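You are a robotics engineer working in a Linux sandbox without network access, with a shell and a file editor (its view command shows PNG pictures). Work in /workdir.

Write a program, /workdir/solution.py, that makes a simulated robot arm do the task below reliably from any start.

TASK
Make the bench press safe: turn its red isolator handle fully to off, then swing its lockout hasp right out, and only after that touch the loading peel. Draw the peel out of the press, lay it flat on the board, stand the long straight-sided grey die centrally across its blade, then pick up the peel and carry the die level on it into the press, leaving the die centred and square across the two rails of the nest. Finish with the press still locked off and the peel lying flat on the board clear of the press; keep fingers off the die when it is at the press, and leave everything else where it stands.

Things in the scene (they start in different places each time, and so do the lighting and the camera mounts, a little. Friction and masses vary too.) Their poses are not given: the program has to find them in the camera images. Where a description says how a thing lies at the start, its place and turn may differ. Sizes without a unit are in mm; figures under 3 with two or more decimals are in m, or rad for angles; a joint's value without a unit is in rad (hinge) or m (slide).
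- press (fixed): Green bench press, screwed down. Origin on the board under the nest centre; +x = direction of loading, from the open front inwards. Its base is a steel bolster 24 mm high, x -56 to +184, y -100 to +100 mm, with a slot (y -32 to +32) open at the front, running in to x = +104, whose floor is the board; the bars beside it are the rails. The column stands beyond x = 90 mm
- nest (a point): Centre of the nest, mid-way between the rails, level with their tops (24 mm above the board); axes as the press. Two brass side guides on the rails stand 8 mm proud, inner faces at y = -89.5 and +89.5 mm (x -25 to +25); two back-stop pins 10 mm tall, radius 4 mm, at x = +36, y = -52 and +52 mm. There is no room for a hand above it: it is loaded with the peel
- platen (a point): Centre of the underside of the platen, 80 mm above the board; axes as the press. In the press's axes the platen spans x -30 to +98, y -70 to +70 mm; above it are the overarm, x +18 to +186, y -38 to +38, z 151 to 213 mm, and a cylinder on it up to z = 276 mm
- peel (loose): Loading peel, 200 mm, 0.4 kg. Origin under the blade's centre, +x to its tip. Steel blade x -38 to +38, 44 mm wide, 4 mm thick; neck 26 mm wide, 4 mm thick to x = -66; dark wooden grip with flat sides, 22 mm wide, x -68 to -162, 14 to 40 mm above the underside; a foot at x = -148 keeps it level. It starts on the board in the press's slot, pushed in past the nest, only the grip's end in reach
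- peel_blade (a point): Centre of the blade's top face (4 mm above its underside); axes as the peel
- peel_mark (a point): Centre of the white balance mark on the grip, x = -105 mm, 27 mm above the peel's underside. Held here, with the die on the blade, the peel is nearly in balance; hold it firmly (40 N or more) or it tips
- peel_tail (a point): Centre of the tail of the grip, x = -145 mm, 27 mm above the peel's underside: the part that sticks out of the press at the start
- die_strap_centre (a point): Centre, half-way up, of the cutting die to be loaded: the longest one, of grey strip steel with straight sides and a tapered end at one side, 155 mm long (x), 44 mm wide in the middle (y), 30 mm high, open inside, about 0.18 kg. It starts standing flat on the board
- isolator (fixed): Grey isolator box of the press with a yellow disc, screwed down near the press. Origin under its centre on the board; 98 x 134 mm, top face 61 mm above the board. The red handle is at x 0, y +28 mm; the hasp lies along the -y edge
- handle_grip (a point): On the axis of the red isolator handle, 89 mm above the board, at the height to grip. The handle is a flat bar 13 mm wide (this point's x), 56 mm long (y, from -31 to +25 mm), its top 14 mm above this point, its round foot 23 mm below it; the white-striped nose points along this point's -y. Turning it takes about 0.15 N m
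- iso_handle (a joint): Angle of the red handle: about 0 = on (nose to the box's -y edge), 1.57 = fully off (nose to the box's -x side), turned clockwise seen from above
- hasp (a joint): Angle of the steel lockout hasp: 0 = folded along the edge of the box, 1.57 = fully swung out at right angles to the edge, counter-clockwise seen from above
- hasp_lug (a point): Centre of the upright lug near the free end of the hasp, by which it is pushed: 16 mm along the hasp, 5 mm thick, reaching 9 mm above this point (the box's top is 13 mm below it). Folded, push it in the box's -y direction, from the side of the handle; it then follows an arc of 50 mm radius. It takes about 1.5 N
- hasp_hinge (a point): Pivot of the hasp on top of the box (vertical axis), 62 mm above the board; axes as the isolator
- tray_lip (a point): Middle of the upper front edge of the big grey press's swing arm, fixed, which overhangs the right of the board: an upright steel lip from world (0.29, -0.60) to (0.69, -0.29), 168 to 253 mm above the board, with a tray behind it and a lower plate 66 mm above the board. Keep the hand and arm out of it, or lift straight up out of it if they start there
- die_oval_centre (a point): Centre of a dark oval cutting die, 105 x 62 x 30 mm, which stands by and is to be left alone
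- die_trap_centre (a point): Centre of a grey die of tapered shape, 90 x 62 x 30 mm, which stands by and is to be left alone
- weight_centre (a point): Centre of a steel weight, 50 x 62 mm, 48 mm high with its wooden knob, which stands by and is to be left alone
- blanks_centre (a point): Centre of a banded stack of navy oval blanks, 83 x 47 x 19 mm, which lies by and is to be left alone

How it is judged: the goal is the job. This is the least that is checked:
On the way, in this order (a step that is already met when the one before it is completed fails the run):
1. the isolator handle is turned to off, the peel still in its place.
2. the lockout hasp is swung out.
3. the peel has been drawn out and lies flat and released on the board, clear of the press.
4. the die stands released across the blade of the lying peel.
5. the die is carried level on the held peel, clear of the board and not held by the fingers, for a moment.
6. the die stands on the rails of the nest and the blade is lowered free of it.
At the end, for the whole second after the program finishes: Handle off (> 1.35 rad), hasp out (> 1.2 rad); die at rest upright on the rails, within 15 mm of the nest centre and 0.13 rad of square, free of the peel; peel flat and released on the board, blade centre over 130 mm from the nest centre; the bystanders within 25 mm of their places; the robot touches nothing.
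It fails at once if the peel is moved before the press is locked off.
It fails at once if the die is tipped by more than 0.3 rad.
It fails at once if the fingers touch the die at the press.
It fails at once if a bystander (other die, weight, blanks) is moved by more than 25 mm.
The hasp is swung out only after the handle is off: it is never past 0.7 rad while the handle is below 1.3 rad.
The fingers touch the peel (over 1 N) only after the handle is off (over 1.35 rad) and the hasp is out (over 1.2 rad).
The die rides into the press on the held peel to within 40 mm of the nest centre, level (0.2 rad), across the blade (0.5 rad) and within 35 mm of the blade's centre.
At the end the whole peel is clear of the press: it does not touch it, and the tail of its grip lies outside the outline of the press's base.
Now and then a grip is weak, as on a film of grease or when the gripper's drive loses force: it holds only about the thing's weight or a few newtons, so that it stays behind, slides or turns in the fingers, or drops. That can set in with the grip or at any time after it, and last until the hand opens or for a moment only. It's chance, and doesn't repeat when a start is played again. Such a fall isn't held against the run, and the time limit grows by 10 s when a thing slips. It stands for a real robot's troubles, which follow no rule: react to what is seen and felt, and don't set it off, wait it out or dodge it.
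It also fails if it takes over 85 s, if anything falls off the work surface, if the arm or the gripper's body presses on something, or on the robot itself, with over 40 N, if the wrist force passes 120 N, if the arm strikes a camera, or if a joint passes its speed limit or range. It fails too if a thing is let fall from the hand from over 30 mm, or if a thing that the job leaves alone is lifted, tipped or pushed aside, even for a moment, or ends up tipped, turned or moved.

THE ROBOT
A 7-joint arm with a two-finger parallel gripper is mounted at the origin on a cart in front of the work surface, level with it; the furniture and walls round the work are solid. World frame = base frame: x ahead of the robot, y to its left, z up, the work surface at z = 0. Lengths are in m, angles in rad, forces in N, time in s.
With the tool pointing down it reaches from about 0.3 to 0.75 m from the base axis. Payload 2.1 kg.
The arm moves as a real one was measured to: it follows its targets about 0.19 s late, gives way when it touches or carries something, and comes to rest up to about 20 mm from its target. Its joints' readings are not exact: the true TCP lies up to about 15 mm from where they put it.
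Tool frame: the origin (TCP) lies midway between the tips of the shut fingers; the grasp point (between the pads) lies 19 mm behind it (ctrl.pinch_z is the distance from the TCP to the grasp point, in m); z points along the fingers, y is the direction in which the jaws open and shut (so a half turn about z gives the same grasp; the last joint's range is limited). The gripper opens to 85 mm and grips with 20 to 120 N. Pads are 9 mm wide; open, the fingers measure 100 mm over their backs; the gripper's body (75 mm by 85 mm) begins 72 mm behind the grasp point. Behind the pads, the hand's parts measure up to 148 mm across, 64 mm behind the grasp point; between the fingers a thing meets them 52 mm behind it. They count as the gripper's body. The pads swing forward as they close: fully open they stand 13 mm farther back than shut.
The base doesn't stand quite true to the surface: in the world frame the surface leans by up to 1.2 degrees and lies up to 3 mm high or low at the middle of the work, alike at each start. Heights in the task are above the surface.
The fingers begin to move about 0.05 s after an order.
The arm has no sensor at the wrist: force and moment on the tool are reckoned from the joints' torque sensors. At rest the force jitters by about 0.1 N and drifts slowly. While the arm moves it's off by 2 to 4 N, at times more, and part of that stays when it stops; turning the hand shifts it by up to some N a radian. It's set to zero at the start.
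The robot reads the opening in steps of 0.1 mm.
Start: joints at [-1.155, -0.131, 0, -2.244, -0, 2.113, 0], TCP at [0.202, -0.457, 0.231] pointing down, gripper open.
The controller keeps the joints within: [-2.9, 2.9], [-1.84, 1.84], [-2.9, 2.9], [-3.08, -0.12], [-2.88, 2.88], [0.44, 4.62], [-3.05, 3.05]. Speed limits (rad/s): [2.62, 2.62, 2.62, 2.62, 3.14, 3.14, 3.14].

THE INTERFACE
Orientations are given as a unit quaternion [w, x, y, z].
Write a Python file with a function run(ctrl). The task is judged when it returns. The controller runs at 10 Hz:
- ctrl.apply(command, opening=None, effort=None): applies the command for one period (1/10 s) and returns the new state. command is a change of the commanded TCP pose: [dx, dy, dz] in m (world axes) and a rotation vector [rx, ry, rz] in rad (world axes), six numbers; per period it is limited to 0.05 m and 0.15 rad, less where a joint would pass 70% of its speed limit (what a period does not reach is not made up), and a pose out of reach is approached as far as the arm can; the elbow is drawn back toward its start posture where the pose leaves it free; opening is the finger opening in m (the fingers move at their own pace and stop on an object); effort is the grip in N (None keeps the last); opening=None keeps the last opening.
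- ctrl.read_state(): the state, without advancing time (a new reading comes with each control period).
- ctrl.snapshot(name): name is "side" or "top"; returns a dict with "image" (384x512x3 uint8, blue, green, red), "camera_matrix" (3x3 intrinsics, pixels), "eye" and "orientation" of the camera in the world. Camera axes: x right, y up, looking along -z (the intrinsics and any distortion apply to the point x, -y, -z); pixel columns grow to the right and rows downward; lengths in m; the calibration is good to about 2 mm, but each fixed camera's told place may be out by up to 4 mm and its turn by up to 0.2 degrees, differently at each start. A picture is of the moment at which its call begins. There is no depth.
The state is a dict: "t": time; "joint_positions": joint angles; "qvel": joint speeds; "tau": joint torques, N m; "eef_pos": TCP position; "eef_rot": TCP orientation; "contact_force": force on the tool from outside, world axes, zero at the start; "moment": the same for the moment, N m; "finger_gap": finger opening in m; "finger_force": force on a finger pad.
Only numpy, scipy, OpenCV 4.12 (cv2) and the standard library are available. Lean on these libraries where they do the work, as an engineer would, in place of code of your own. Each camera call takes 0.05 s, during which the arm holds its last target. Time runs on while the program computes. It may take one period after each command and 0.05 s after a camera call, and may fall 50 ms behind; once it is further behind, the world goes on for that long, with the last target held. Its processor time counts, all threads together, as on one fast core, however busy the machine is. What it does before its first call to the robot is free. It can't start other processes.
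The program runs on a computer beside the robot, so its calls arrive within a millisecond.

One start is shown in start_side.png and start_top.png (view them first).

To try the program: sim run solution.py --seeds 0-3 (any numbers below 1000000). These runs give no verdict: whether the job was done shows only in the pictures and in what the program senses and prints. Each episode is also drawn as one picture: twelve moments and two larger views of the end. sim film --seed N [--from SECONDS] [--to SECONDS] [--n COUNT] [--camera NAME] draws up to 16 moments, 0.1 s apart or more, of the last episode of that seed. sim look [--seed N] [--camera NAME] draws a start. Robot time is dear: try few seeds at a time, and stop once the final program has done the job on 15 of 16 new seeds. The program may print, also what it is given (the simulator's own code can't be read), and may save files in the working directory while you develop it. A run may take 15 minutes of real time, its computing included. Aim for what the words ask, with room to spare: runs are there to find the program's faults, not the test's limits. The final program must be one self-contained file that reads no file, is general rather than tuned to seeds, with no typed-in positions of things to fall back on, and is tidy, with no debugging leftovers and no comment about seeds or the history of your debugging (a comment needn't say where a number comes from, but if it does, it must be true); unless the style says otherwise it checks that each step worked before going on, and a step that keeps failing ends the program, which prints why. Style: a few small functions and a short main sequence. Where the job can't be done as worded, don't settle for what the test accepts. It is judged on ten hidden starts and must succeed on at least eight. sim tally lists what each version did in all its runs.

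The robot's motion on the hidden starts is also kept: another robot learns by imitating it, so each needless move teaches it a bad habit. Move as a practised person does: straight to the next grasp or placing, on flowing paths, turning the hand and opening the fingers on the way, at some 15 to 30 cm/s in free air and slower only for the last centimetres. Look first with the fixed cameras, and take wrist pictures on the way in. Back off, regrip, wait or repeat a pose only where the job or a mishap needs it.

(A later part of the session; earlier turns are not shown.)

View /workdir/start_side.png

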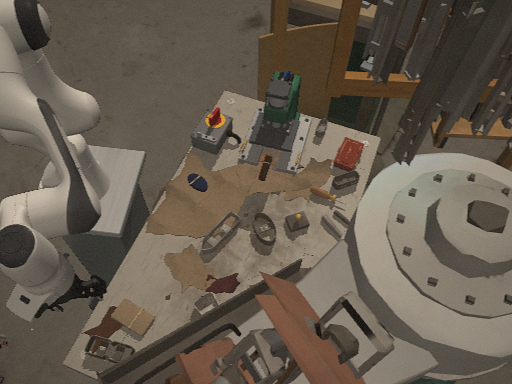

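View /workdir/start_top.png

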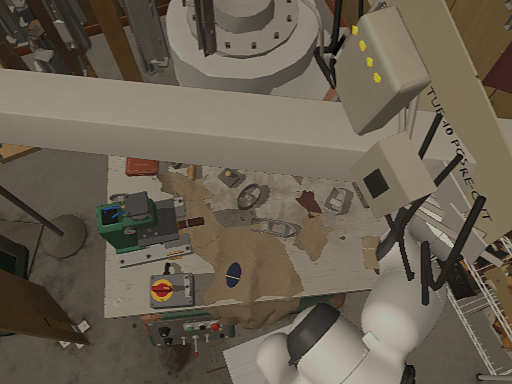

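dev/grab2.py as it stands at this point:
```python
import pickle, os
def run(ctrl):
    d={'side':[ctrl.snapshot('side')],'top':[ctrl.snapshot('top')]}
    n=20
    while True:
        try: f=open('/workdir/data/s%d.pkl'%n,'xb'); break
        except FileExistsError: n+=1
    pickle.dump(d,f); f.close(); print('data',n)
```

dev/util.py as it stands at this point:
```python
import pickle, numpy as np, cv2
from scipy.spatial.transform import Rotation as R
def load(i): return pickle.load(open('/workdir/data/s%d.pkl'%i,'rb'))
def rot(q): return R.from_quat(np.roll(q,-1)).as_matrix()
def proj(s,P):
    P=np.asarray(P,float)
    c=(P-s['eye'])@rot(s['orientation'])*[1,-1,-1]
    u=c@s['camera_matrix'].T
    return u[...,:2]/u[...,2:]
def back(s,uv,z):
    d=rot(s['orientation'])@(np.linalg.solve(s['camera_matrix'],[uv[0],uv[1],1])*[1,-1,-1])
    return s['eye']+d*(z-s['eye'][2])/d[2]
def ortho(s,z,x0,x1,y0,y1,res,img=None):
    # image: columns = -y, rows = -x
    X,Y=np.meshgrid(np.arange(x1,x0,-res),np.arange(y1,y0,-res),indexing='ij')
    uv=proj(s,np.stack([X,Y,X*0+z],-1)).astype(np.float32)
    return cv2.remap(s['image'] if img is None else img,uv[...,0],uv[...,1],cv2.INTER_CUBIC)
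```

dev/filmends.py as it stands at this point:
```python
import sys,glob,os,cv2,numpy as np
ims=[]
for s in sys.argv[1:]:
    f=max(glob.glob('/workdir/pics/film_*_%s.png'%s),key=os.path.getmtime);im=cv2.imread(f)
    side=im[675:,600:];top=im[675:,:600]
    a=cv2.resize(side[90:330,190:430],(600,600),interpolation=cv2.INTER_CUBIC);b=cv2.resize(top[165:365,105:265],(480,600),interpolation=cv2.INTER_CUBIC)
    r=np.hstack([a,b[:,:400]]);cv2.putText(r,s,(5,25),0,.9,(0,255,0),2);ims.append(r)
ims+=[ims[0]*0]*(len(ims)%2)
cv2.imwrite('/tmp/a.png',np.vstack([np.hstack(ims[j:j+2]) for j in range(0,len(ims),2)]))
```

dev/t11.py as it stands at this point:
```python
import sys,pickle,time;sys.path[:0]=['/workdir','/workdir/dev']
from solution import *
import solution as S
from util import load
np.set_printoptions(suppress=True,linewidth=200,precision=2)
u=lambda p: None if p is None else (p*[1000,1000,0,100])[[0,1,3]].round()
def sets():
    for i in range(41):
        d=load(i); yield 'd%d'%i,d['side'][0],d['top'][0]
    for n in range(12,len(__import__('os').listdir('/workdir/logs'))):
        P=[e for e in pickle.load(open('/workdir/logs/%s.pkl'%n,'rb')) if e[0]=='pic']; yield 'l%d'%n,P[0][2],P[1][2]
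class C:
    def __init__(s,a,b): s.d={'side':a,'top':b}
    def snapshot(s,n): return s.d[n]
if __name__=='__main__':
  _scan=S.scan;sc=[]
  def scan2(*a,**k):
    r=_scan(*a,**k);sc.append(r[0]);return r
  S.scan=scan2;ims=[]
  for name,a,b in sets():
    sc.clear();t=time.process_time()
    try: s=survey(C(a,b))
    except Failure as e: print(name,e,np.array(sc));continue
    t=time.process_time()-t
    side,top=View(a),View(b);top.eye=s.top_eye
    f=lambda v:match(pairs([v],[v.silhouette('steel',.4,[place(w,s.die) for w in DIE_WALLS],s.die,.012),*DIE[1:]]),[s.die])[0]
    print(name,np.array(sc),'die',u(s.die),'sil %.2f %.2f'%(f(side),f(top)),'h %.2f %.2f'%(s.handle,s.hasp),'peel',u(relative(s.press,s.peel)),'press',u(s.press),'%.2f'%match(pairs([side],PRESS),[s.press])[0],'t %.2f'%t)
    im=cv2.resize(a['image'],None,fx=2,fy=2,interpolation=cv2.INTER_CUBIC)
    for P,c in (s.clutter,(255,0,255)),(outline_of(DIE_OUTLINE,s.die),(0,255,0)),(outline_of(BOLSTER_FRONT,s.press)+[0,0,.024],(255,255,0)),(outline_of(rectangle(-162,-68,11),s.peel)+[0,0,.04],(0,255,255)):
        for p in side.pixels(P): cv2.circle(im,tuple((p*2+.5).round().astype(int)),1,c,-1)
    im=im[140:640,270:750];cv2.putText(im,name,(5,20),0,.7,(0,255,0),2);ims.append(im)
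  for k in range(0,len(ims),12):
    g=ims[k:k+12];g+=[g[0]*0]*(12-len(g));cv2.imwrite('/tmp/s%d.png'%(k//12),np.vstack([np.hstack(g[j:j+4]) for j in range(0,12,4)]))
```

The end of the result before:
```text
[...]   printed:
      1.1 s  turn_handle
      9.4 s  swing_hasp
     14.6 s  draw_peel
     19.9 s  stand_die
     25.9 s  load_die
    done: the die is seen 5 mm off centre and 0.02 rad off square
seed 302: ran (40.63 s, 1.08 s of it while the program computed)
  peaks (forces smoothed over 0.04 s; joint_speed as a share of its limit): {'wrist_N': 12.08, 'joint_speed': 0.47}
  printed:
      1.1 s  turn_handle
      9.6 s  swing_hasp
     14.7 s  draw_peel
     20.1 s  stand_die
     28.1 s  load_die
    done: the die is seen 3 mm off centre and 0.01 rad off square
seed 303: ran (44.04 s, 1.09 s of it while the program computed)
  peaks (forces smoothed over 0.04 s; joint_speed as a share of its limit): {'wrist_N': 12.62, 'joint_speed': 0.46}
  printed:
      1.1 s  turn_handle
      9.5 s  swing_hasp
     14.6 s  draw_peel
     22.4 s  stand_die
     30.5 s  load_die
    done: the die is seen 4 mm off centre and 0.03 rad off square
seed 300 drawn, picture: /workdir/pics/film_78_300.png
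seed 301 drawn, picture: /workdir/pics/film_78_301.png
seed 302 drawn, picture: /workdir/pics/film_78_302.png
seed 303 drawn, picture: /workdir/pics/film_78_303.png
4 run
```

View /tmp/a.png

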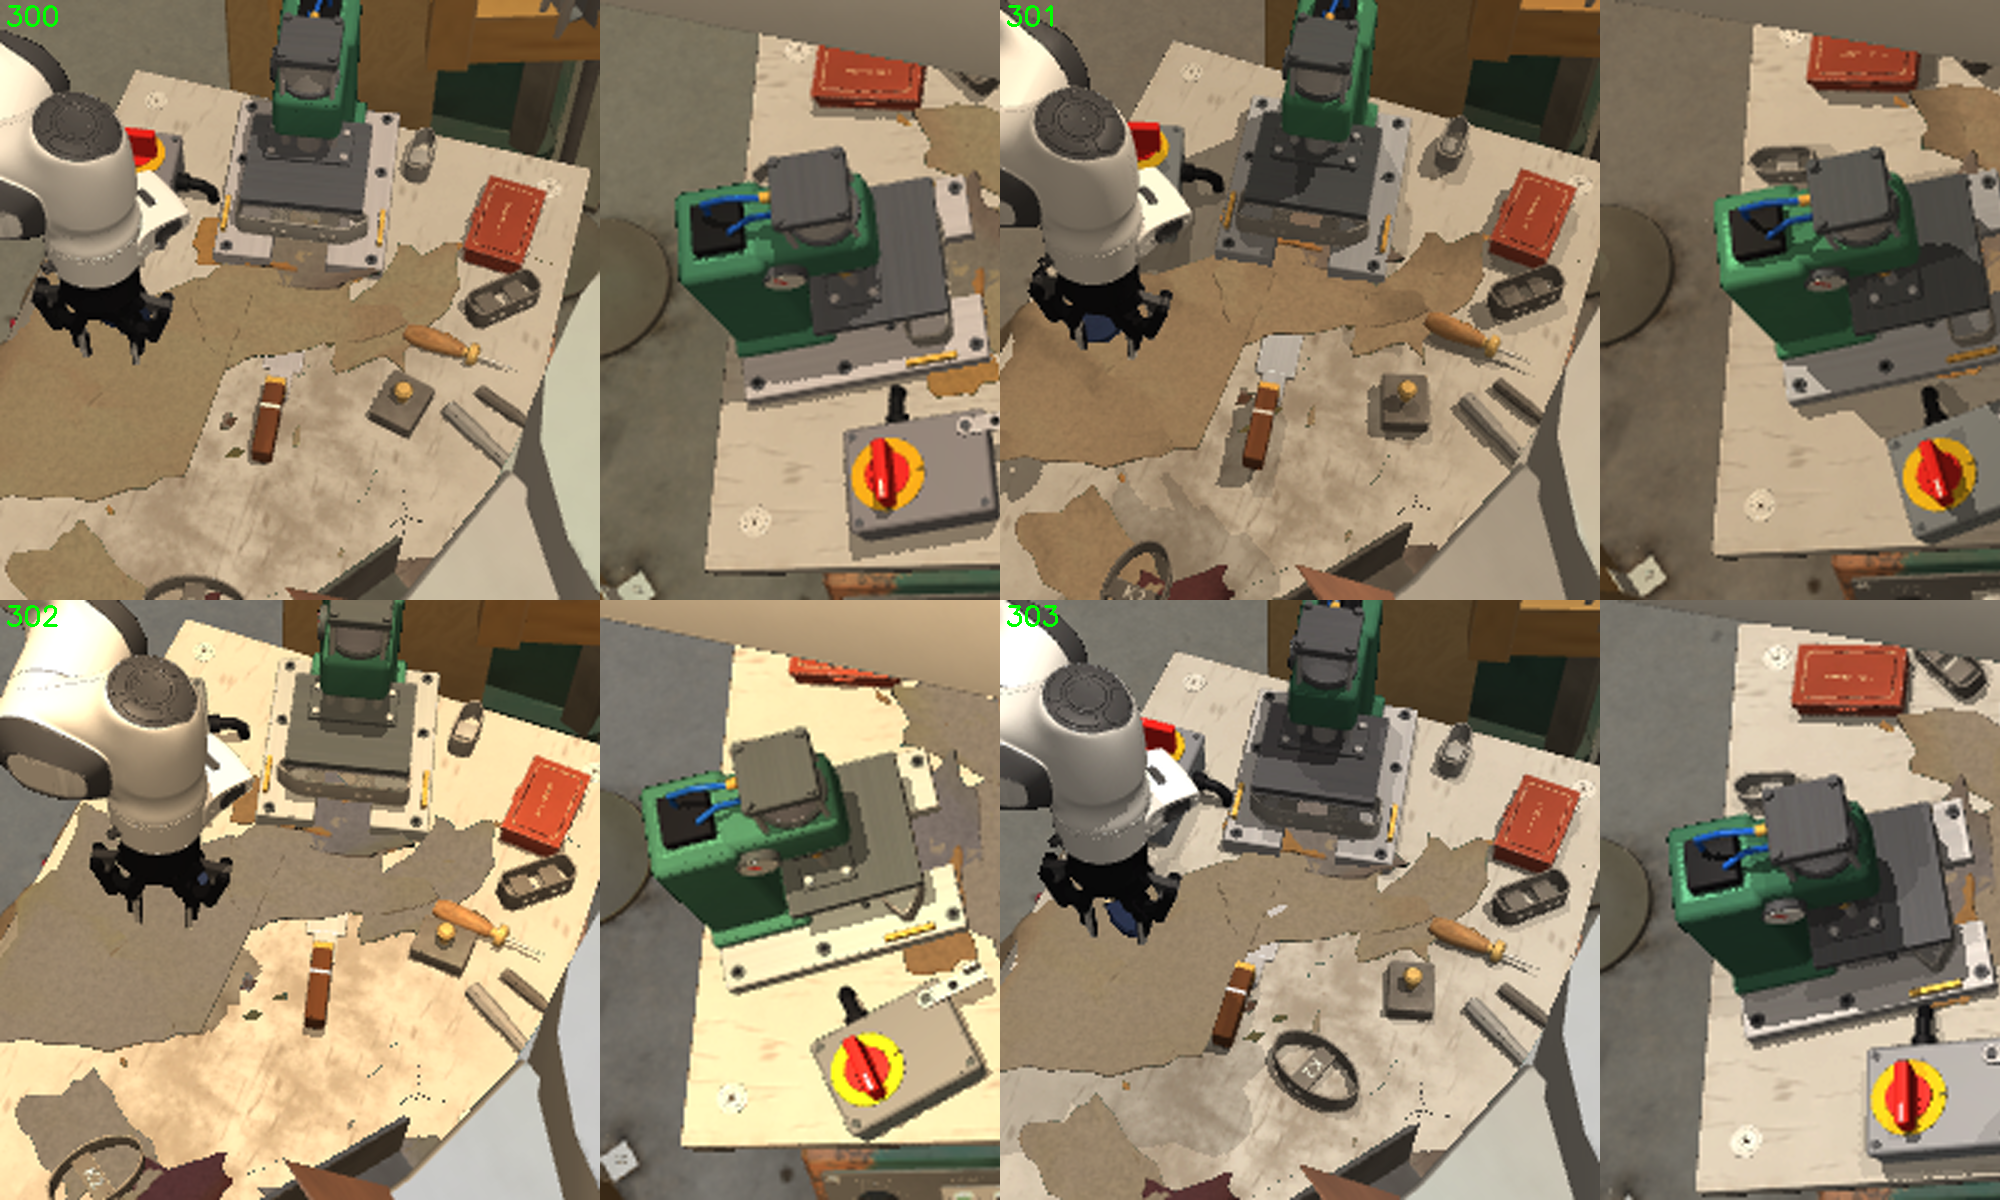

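```bash
cd /workdir && sed -i 's/top\[165:365,105:265\]/top[165:365,150:310]/' dev/filmends.py && sim run solution.py --seeds 304-307 && python3 dev/filmends.py 304 305 306 307
```

View /tmp/a.png

```text
seed 304: ran (2.22 s, 0.82 s of it while the program computed)
  peaks (forces smoothed over 0.04 s; joint_speed as a share of its limit): {'wrist_N': 0.08, 'joint_speed': 0.0}
  printed:
    stopped: cannot see the die
seed 305: ran (39.57 s, 1.12 s of it while the program computed)
  peaks (forces smoothed over 0.04 s; joint_speed as a share of its limit): {'wrist_N': 11.94, 'joint_speed': 0.48}
  printed:
      1.1 s  turn_handle
      9.5 s  swing_hasp
     14.6 s  draw_peel
     19.9 s  stand_die
     27.4 s  load_die
    done: the die is seen 4 mm off centre and 0.07 rad off square
seed 306: ran (48.18 s, 1.48 s of it while the program computed)
  peaks (forces smoothed over 0.04 s; joint_speed as a share of its limit): {'wrist_N': 14.46, 'joint_speed': 0.45}
  printed:
      1.0 s  turn_handle
      9.3 s  swing_hasp
     14.4 s  draw_peel
     18.9 s  look_again
     21.6 s  draw_peel
     28.9 s  stand_die
     36.0 s  load_die
    done: the die is seen 9 mm off centre and 0.03 rad off square
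seed 307: ran (40.05 s, 1.1 s of it while the program computed)
  peaks (forces smoothed over 0.04 s; joint_speed as a share of its limit): {'wrist_N': 12.96, 'joint_speed': 0.47}
  printed:
      1.1 s  turn_handle
      9.6 s  swing_hasp
     15.1 s  draw_peel
     20.1 s  stand_die
     27.7 s  load_die
    done: the die is seen 4 mm off centre and 0.02 rad off square
seed 305 drawn, picture: /workdir/pics/film_82_305.png
seed 306 drawn, picture: /workdir/pics/film_82_306.png
seed 307 drawn, picture: /workdir/pics/film_82_307.png
4 run
Traceback (most recent call last):
  File "/workdir/dev/filmends.py", line 4, in <module>
    f=max(glob.glob('/workdir/pics/film_*_%s.png'%s),key=os.path.getmtime);im=cv2.imread(f)
ValueError: max() iterable argument is empty
```

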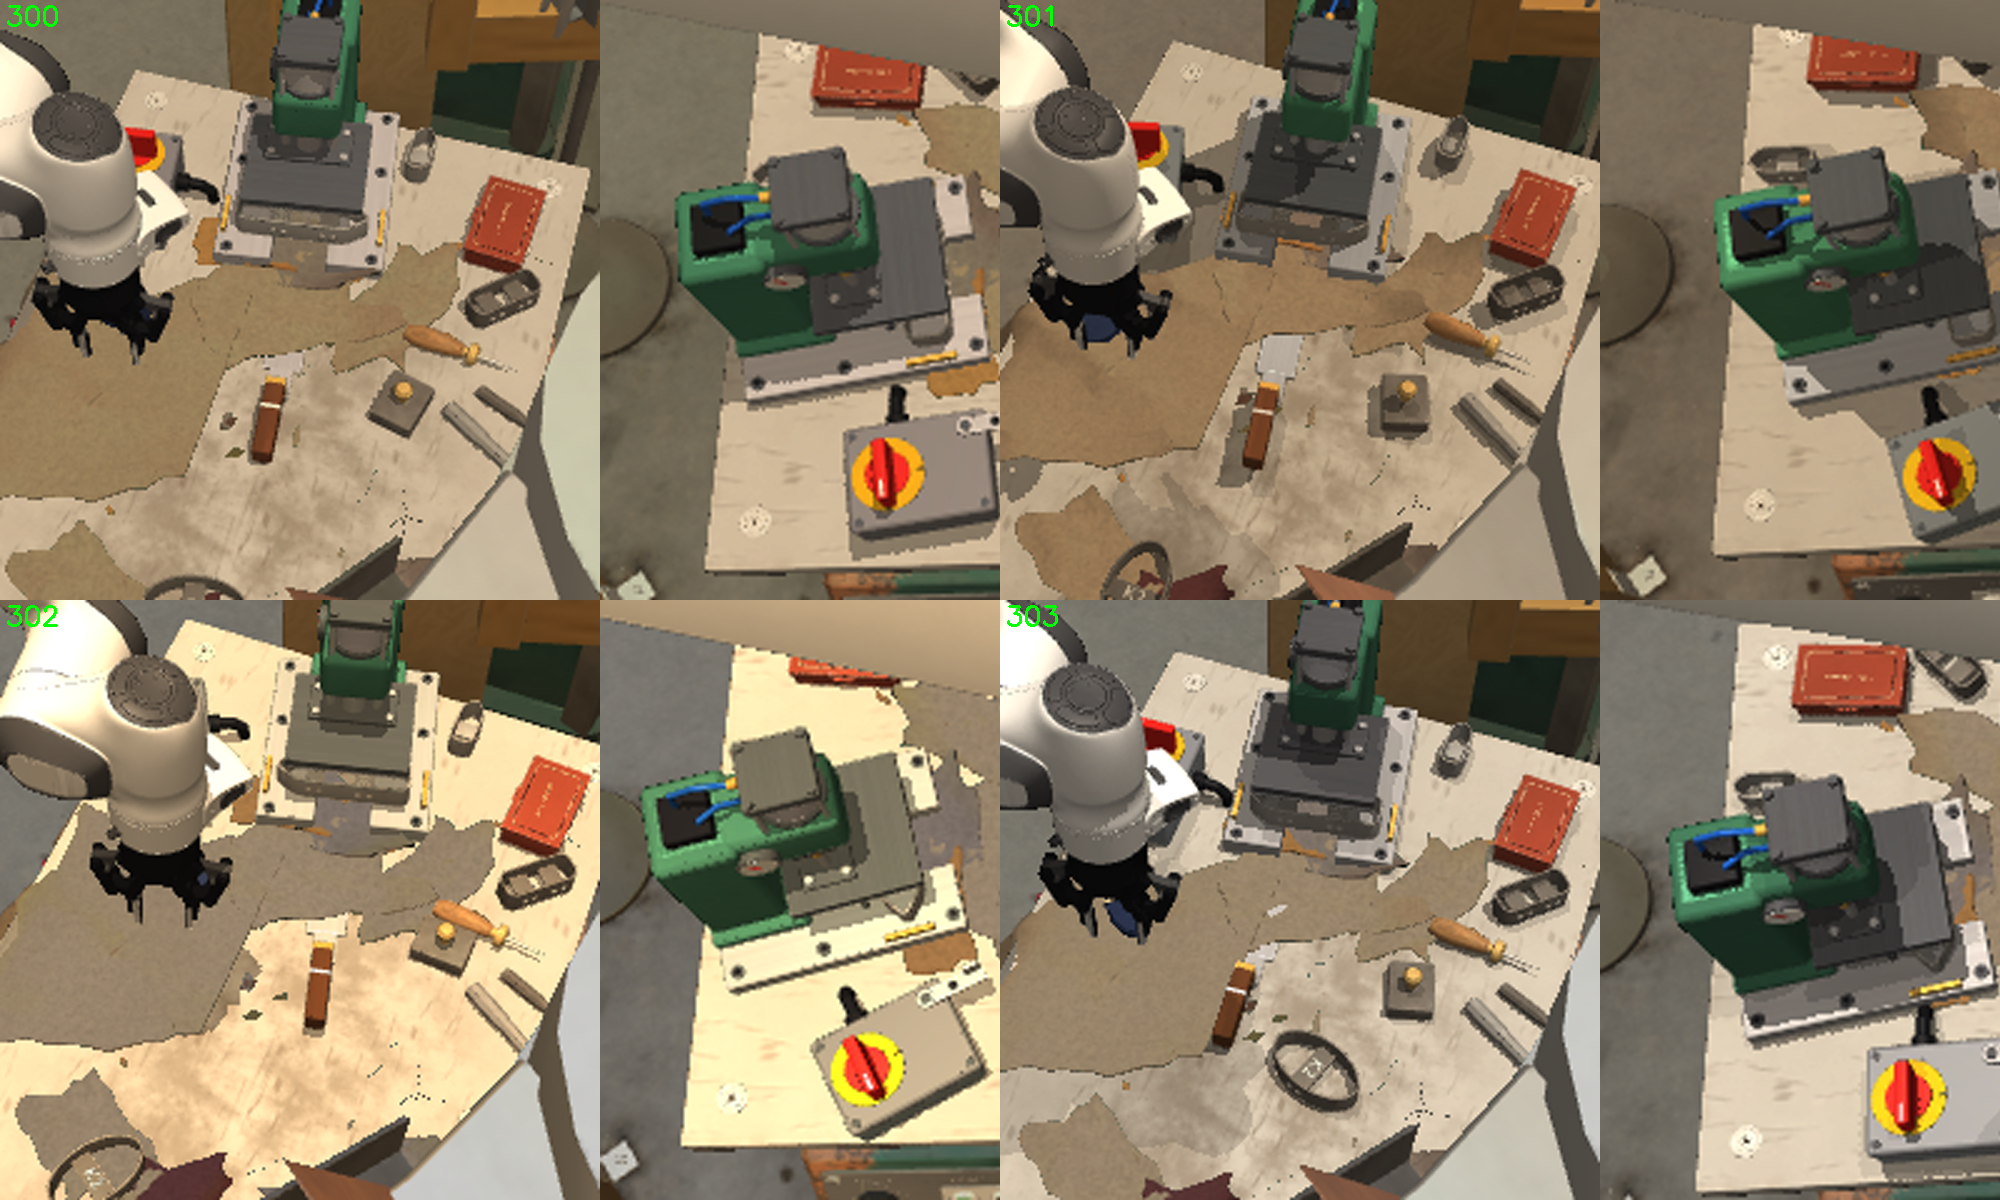

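```bash
cd /workdir && python3 dev/filmends.py 305 306 307 && cp /tmp/a.png /tmp/b.png; sim run dev/grab2.py --seeds 304 | grep data; sim run dev/grab2.py --seeds 400-429 | grep -c data; sed -i 's/for i in range(41):/for i in range(int(__import__("os").environ.get("FROM",0)),72):/; s/for n in range(12,len(__import__(.os.).listdir(.\/workdir\/logs.))):/for n in range(12,12 if "FROM" in __import__("os").environ else 19):/' dev/t11.py; FROM=41 OMP_NUM_THREADS=1 python3 dev/t11.py; python3 - <<'EOF'
import sys;sys.path[:0]=['/workdir','/workdir/dev']
from util import *
d=load(41);cv2.imwrite('/tmp/a.png',np.hstack([cv2.resize(d['side'][0]['image'][120:330,130:370],None,fx=4,fy=4,interpolation=cv2.INTER_CUBIC),cv2.resize(d['top'][0]['image'][120:330,180:420],None,fx=4,fy=4,interpolation=cv2.INTER_CUBIC)]))
EOF
```

View /tmp/a.png

View /tmp/b.png

```text
    data 41
30
d41 cannot see the die [0.65 0.5  0.59 0.34]
d42 [0.64 0.5  0.62 0.69 0.79 0.71 0.7 ] die [ 483. -212.   84.] sil 0.74 0.65 h 0.00 0.14 peel [54. -3.  2.] press [578. 232. 150.] 0.59 t 1.14
d43 [0.64 0.53 0.59 0.61 0.89 0.71 0.69] die [ 409. -203.  206.] sil 0.61 0.59 h 0.00 0.14 peel [51. -2. -1.] press [602. 221. 150.] 0.66 t 1.12
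d44 [0.61 0.54 0.71 0.48 0.69 0.76 0.61] die [ 502. -278.  301.] sil 0.54 0.57 h 0.08 0.16 peel [44. -4. -2.] press [579. 220. 152.] 0.64 t 1.15
d45 [0.54 0.49 0.61 0.61 0.81 0.76 0.66] die [ 472. -232.  274.] sil 0.74 0.52 h 0.08 0.12 peel [53. -2. -7.] press [569. 206. 167.] 0.59 t 1.13
d46 [0.67 0.56 0.71 0.51 0.74 0.75 0.68] die [ 528. -256.  216.] sil 0.62 0.40 h 0.08 0.12 peel [42. -1. -0.] press [587. 212. 160.] 0.62 t 1.09
d47 [0.69 0.62 0.7  0.79 0.77 0.76 0.73] die [ 598. -151.  -21.] sil 0.83 0.69 h 0.04 0.14 peel [42. -3.  1.] press [572. 212. 147.] 0.70 t 1.12
d48 [0.6  0.51 0.72 0.51 0.83 0.61 0.69] die [ 387. -261. -113.] sil 0.47 0.51 h 0.08 0.14 peel [40. -1.  2.] press [588. 214. 161.] 0.58 t 1.09
d49 [0.66 0.58 0.7  0.72 0.84 0.65 0.68] die [ 464. -213.  172.] sil 0.61 0.70 h 0.00 0.14 peel [41. -2.  3.] press [572. 203. 156.] 0.69 t 1.11
d50 [0.64 0.49 0.58 0.44 0.53 0.5  0.63] die [ 548. -279.   71.] sil 0.51 0.54 h 0.08 0.04 peel [48.  1.  1.] press [591. 207. 141.] 0.54 t 1.10
d51 [0.61 0.52 0.71 0.78 0.81 0.65 0.71] die [528. -99. 106.] sil 0.78 0.80 h 0.00 0.12 peel [47.  3.  2.] press [577. 201. 147.] 0.60 t 1.09
d52 [0.68 0.48 0.51 0.74 0.58 0.56 0.57] die [ 370. -270.   57.] sil 0.71 0.56 h 0.04 0.18 peel [53. -2. -4.] press [571. 205. 149.] 0.49 t 1.10
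d53 [0.69 0.51 0.56 0.61 0.7  0.46 0.61] die [ 544.  -79. -101.] sil 0.55 0.61 h 0.04 0.08 peel [53. -1.  4.] press [566. 231. 164.] 0.57 t 1.10
d54 [0.65 0.54 0.66 0.69 0.66 0.52 0.72] die [ 587. -145.   -4.] sil 0.81 0.61 h 0.04 0.12 peel [49.  3. -5.] press [601. 207. 144.] 0.60 t 1.12
d55 [0.66 0.58 0.68 0.38 0.36 0.71 0.55] die [ 416. -284.  196.] sil 0.36 0.38 h 0.00 0.02 peel [56. -0. -5.] press [564. 207. 143.] 0.66 t 1.08
d56 [0.67 0.52 0.63 0.75 0.77 0.59 0.67] die [ 465. -271.   -1.] sil 0.79 0.66 h 0.00 0.06 peel [44. -1.  2.] press [570. 201. 154.] 0.62 t 1.13
d57 [0.56 0.49 0.65 0.83 0.76 0.64 0.67] die [ 590. -150. -218.] sil 0.85 0.84 h 0.04 0.06 peel [47.  4.  0.] press [585. 215. 157.] 0.59 t 1.11
d58 [0.7  0.51 0.63 0.8  0.78 0.75 0.71] die [ 445. -236. -296.] sil 0.78 0.82 h 0.08 0.08 peel [55. -2.  3.] press [607. 197. 141.] 0.63 t 1.13
d59 [0.64 0.46 0.59 0.44 0.62 0.49 0.57] die [ 640. -104.  235.] sil 0.51 0.35 h 0.00 0.06 peel [47.  4. -2.] press [600. 213. 159.] 0.51 t 1.11
d60 [0.69 0.5  0.64 0.72 0.78 0.52 0.54] die [ 442. -248.  154.] sil 0.67 0.73 h 0.04 0.12 peel [54.  4.  4.] press [581. 236. 149.] 0.58 t 1.10
d61 [0.61 0.51 0.63 0.52 0.72 0.72 0.66] die [ 622. -203.  -29.] sil 0.68 0.31 h 0.08 0.12 peel [47. -1. -1.] press [613. 223. 145.] 0.62 t 1.12
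d62 [0.66 0.56 0.66 0.62 0.88 0.74 0.71] die [ 598. -193.  -12.] sil 0.81 0.34 h 0.00 0.08 peel [51.  2. -0.] press [606. 232. 153.] 0.65 t 1.09
d63 [0.65 0.54 0.65 0.75 0.88 0.57 0.67] die [ 489. -211.  -21.] sil 0.79 0.72 h 0.08 0.16 peel [41. -2.  4.] press [574. 201. 167.] 0.57 t 1.13
d64 [0.66 0.56 0.68 0.61 0.83 0.68 0.75] die [ 494. -272.  238.] sil 0.65 0.59 h 0.04 0.14 peel [43.  0.  2.] press [594. 219. 148.] 0.65 t 1.13
d65 [0.51 0.51 0.57 0.66 0.9  0.63 0.74] die [ 490. -263.  -62.] sil 0.76 0.56 h 0.08 0.16 peel [42.  4.  3.] press [601. 198. 163.] 0.62 t 1.15
d66 [0.61 0.5  0.71 0.68 0.69 0.73 0.7 ] die [ 661. -141.  -79.] sil 0.72 0.53 h 0.00 0.02 peel [42. -2. -2.] press [572. 231. 142.] 0.54 t 1.10
d67 [0.62 0.49 0.61 0.46 0.61 0.57 0.61] die [ 499. -220.  144.] sil 0.52 0.49 h 0.08 0.18 peel [50. -0. -3.] press [602. 196. 159.] 0.54 t 1.14
d68 [0.61 0.47 0.61 0.71 0.62 0.51 0.72] die [ 509. -202. -176.] sil 0.69 0.74 h 0.04 0.00 peel [49.  1.  1.] press [594. 200. 152.] 0.58 t 1.09
d69 [0.67 0.62 0.69 0.42 0.77 0.67 0.71] die [ 627. -254.   97.] sil 0.39 0.64 h 0.04 0.18 peel [45.  0.  2.] press [595. 239. 161.] 0.68 t 1.13
d70 [0.62 0.55 0.74 0.48 0.81 0.78 0.69] die [ 609. -209. -188.] sil 0.62 0.43 h 0.00 0.10 peel [52. -2. -4.] press [598. 215. 150.] 0.61 t 1.08
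d71 [0.61 0.5  0.68 0.82 0.8  0.76 0.75] die [612. -87. 202.] sil 0.79 0.77 h 0.00 0.06 peel [47. -4. -4.] press [602. 209. 144.] 0.64 t 1.12
```

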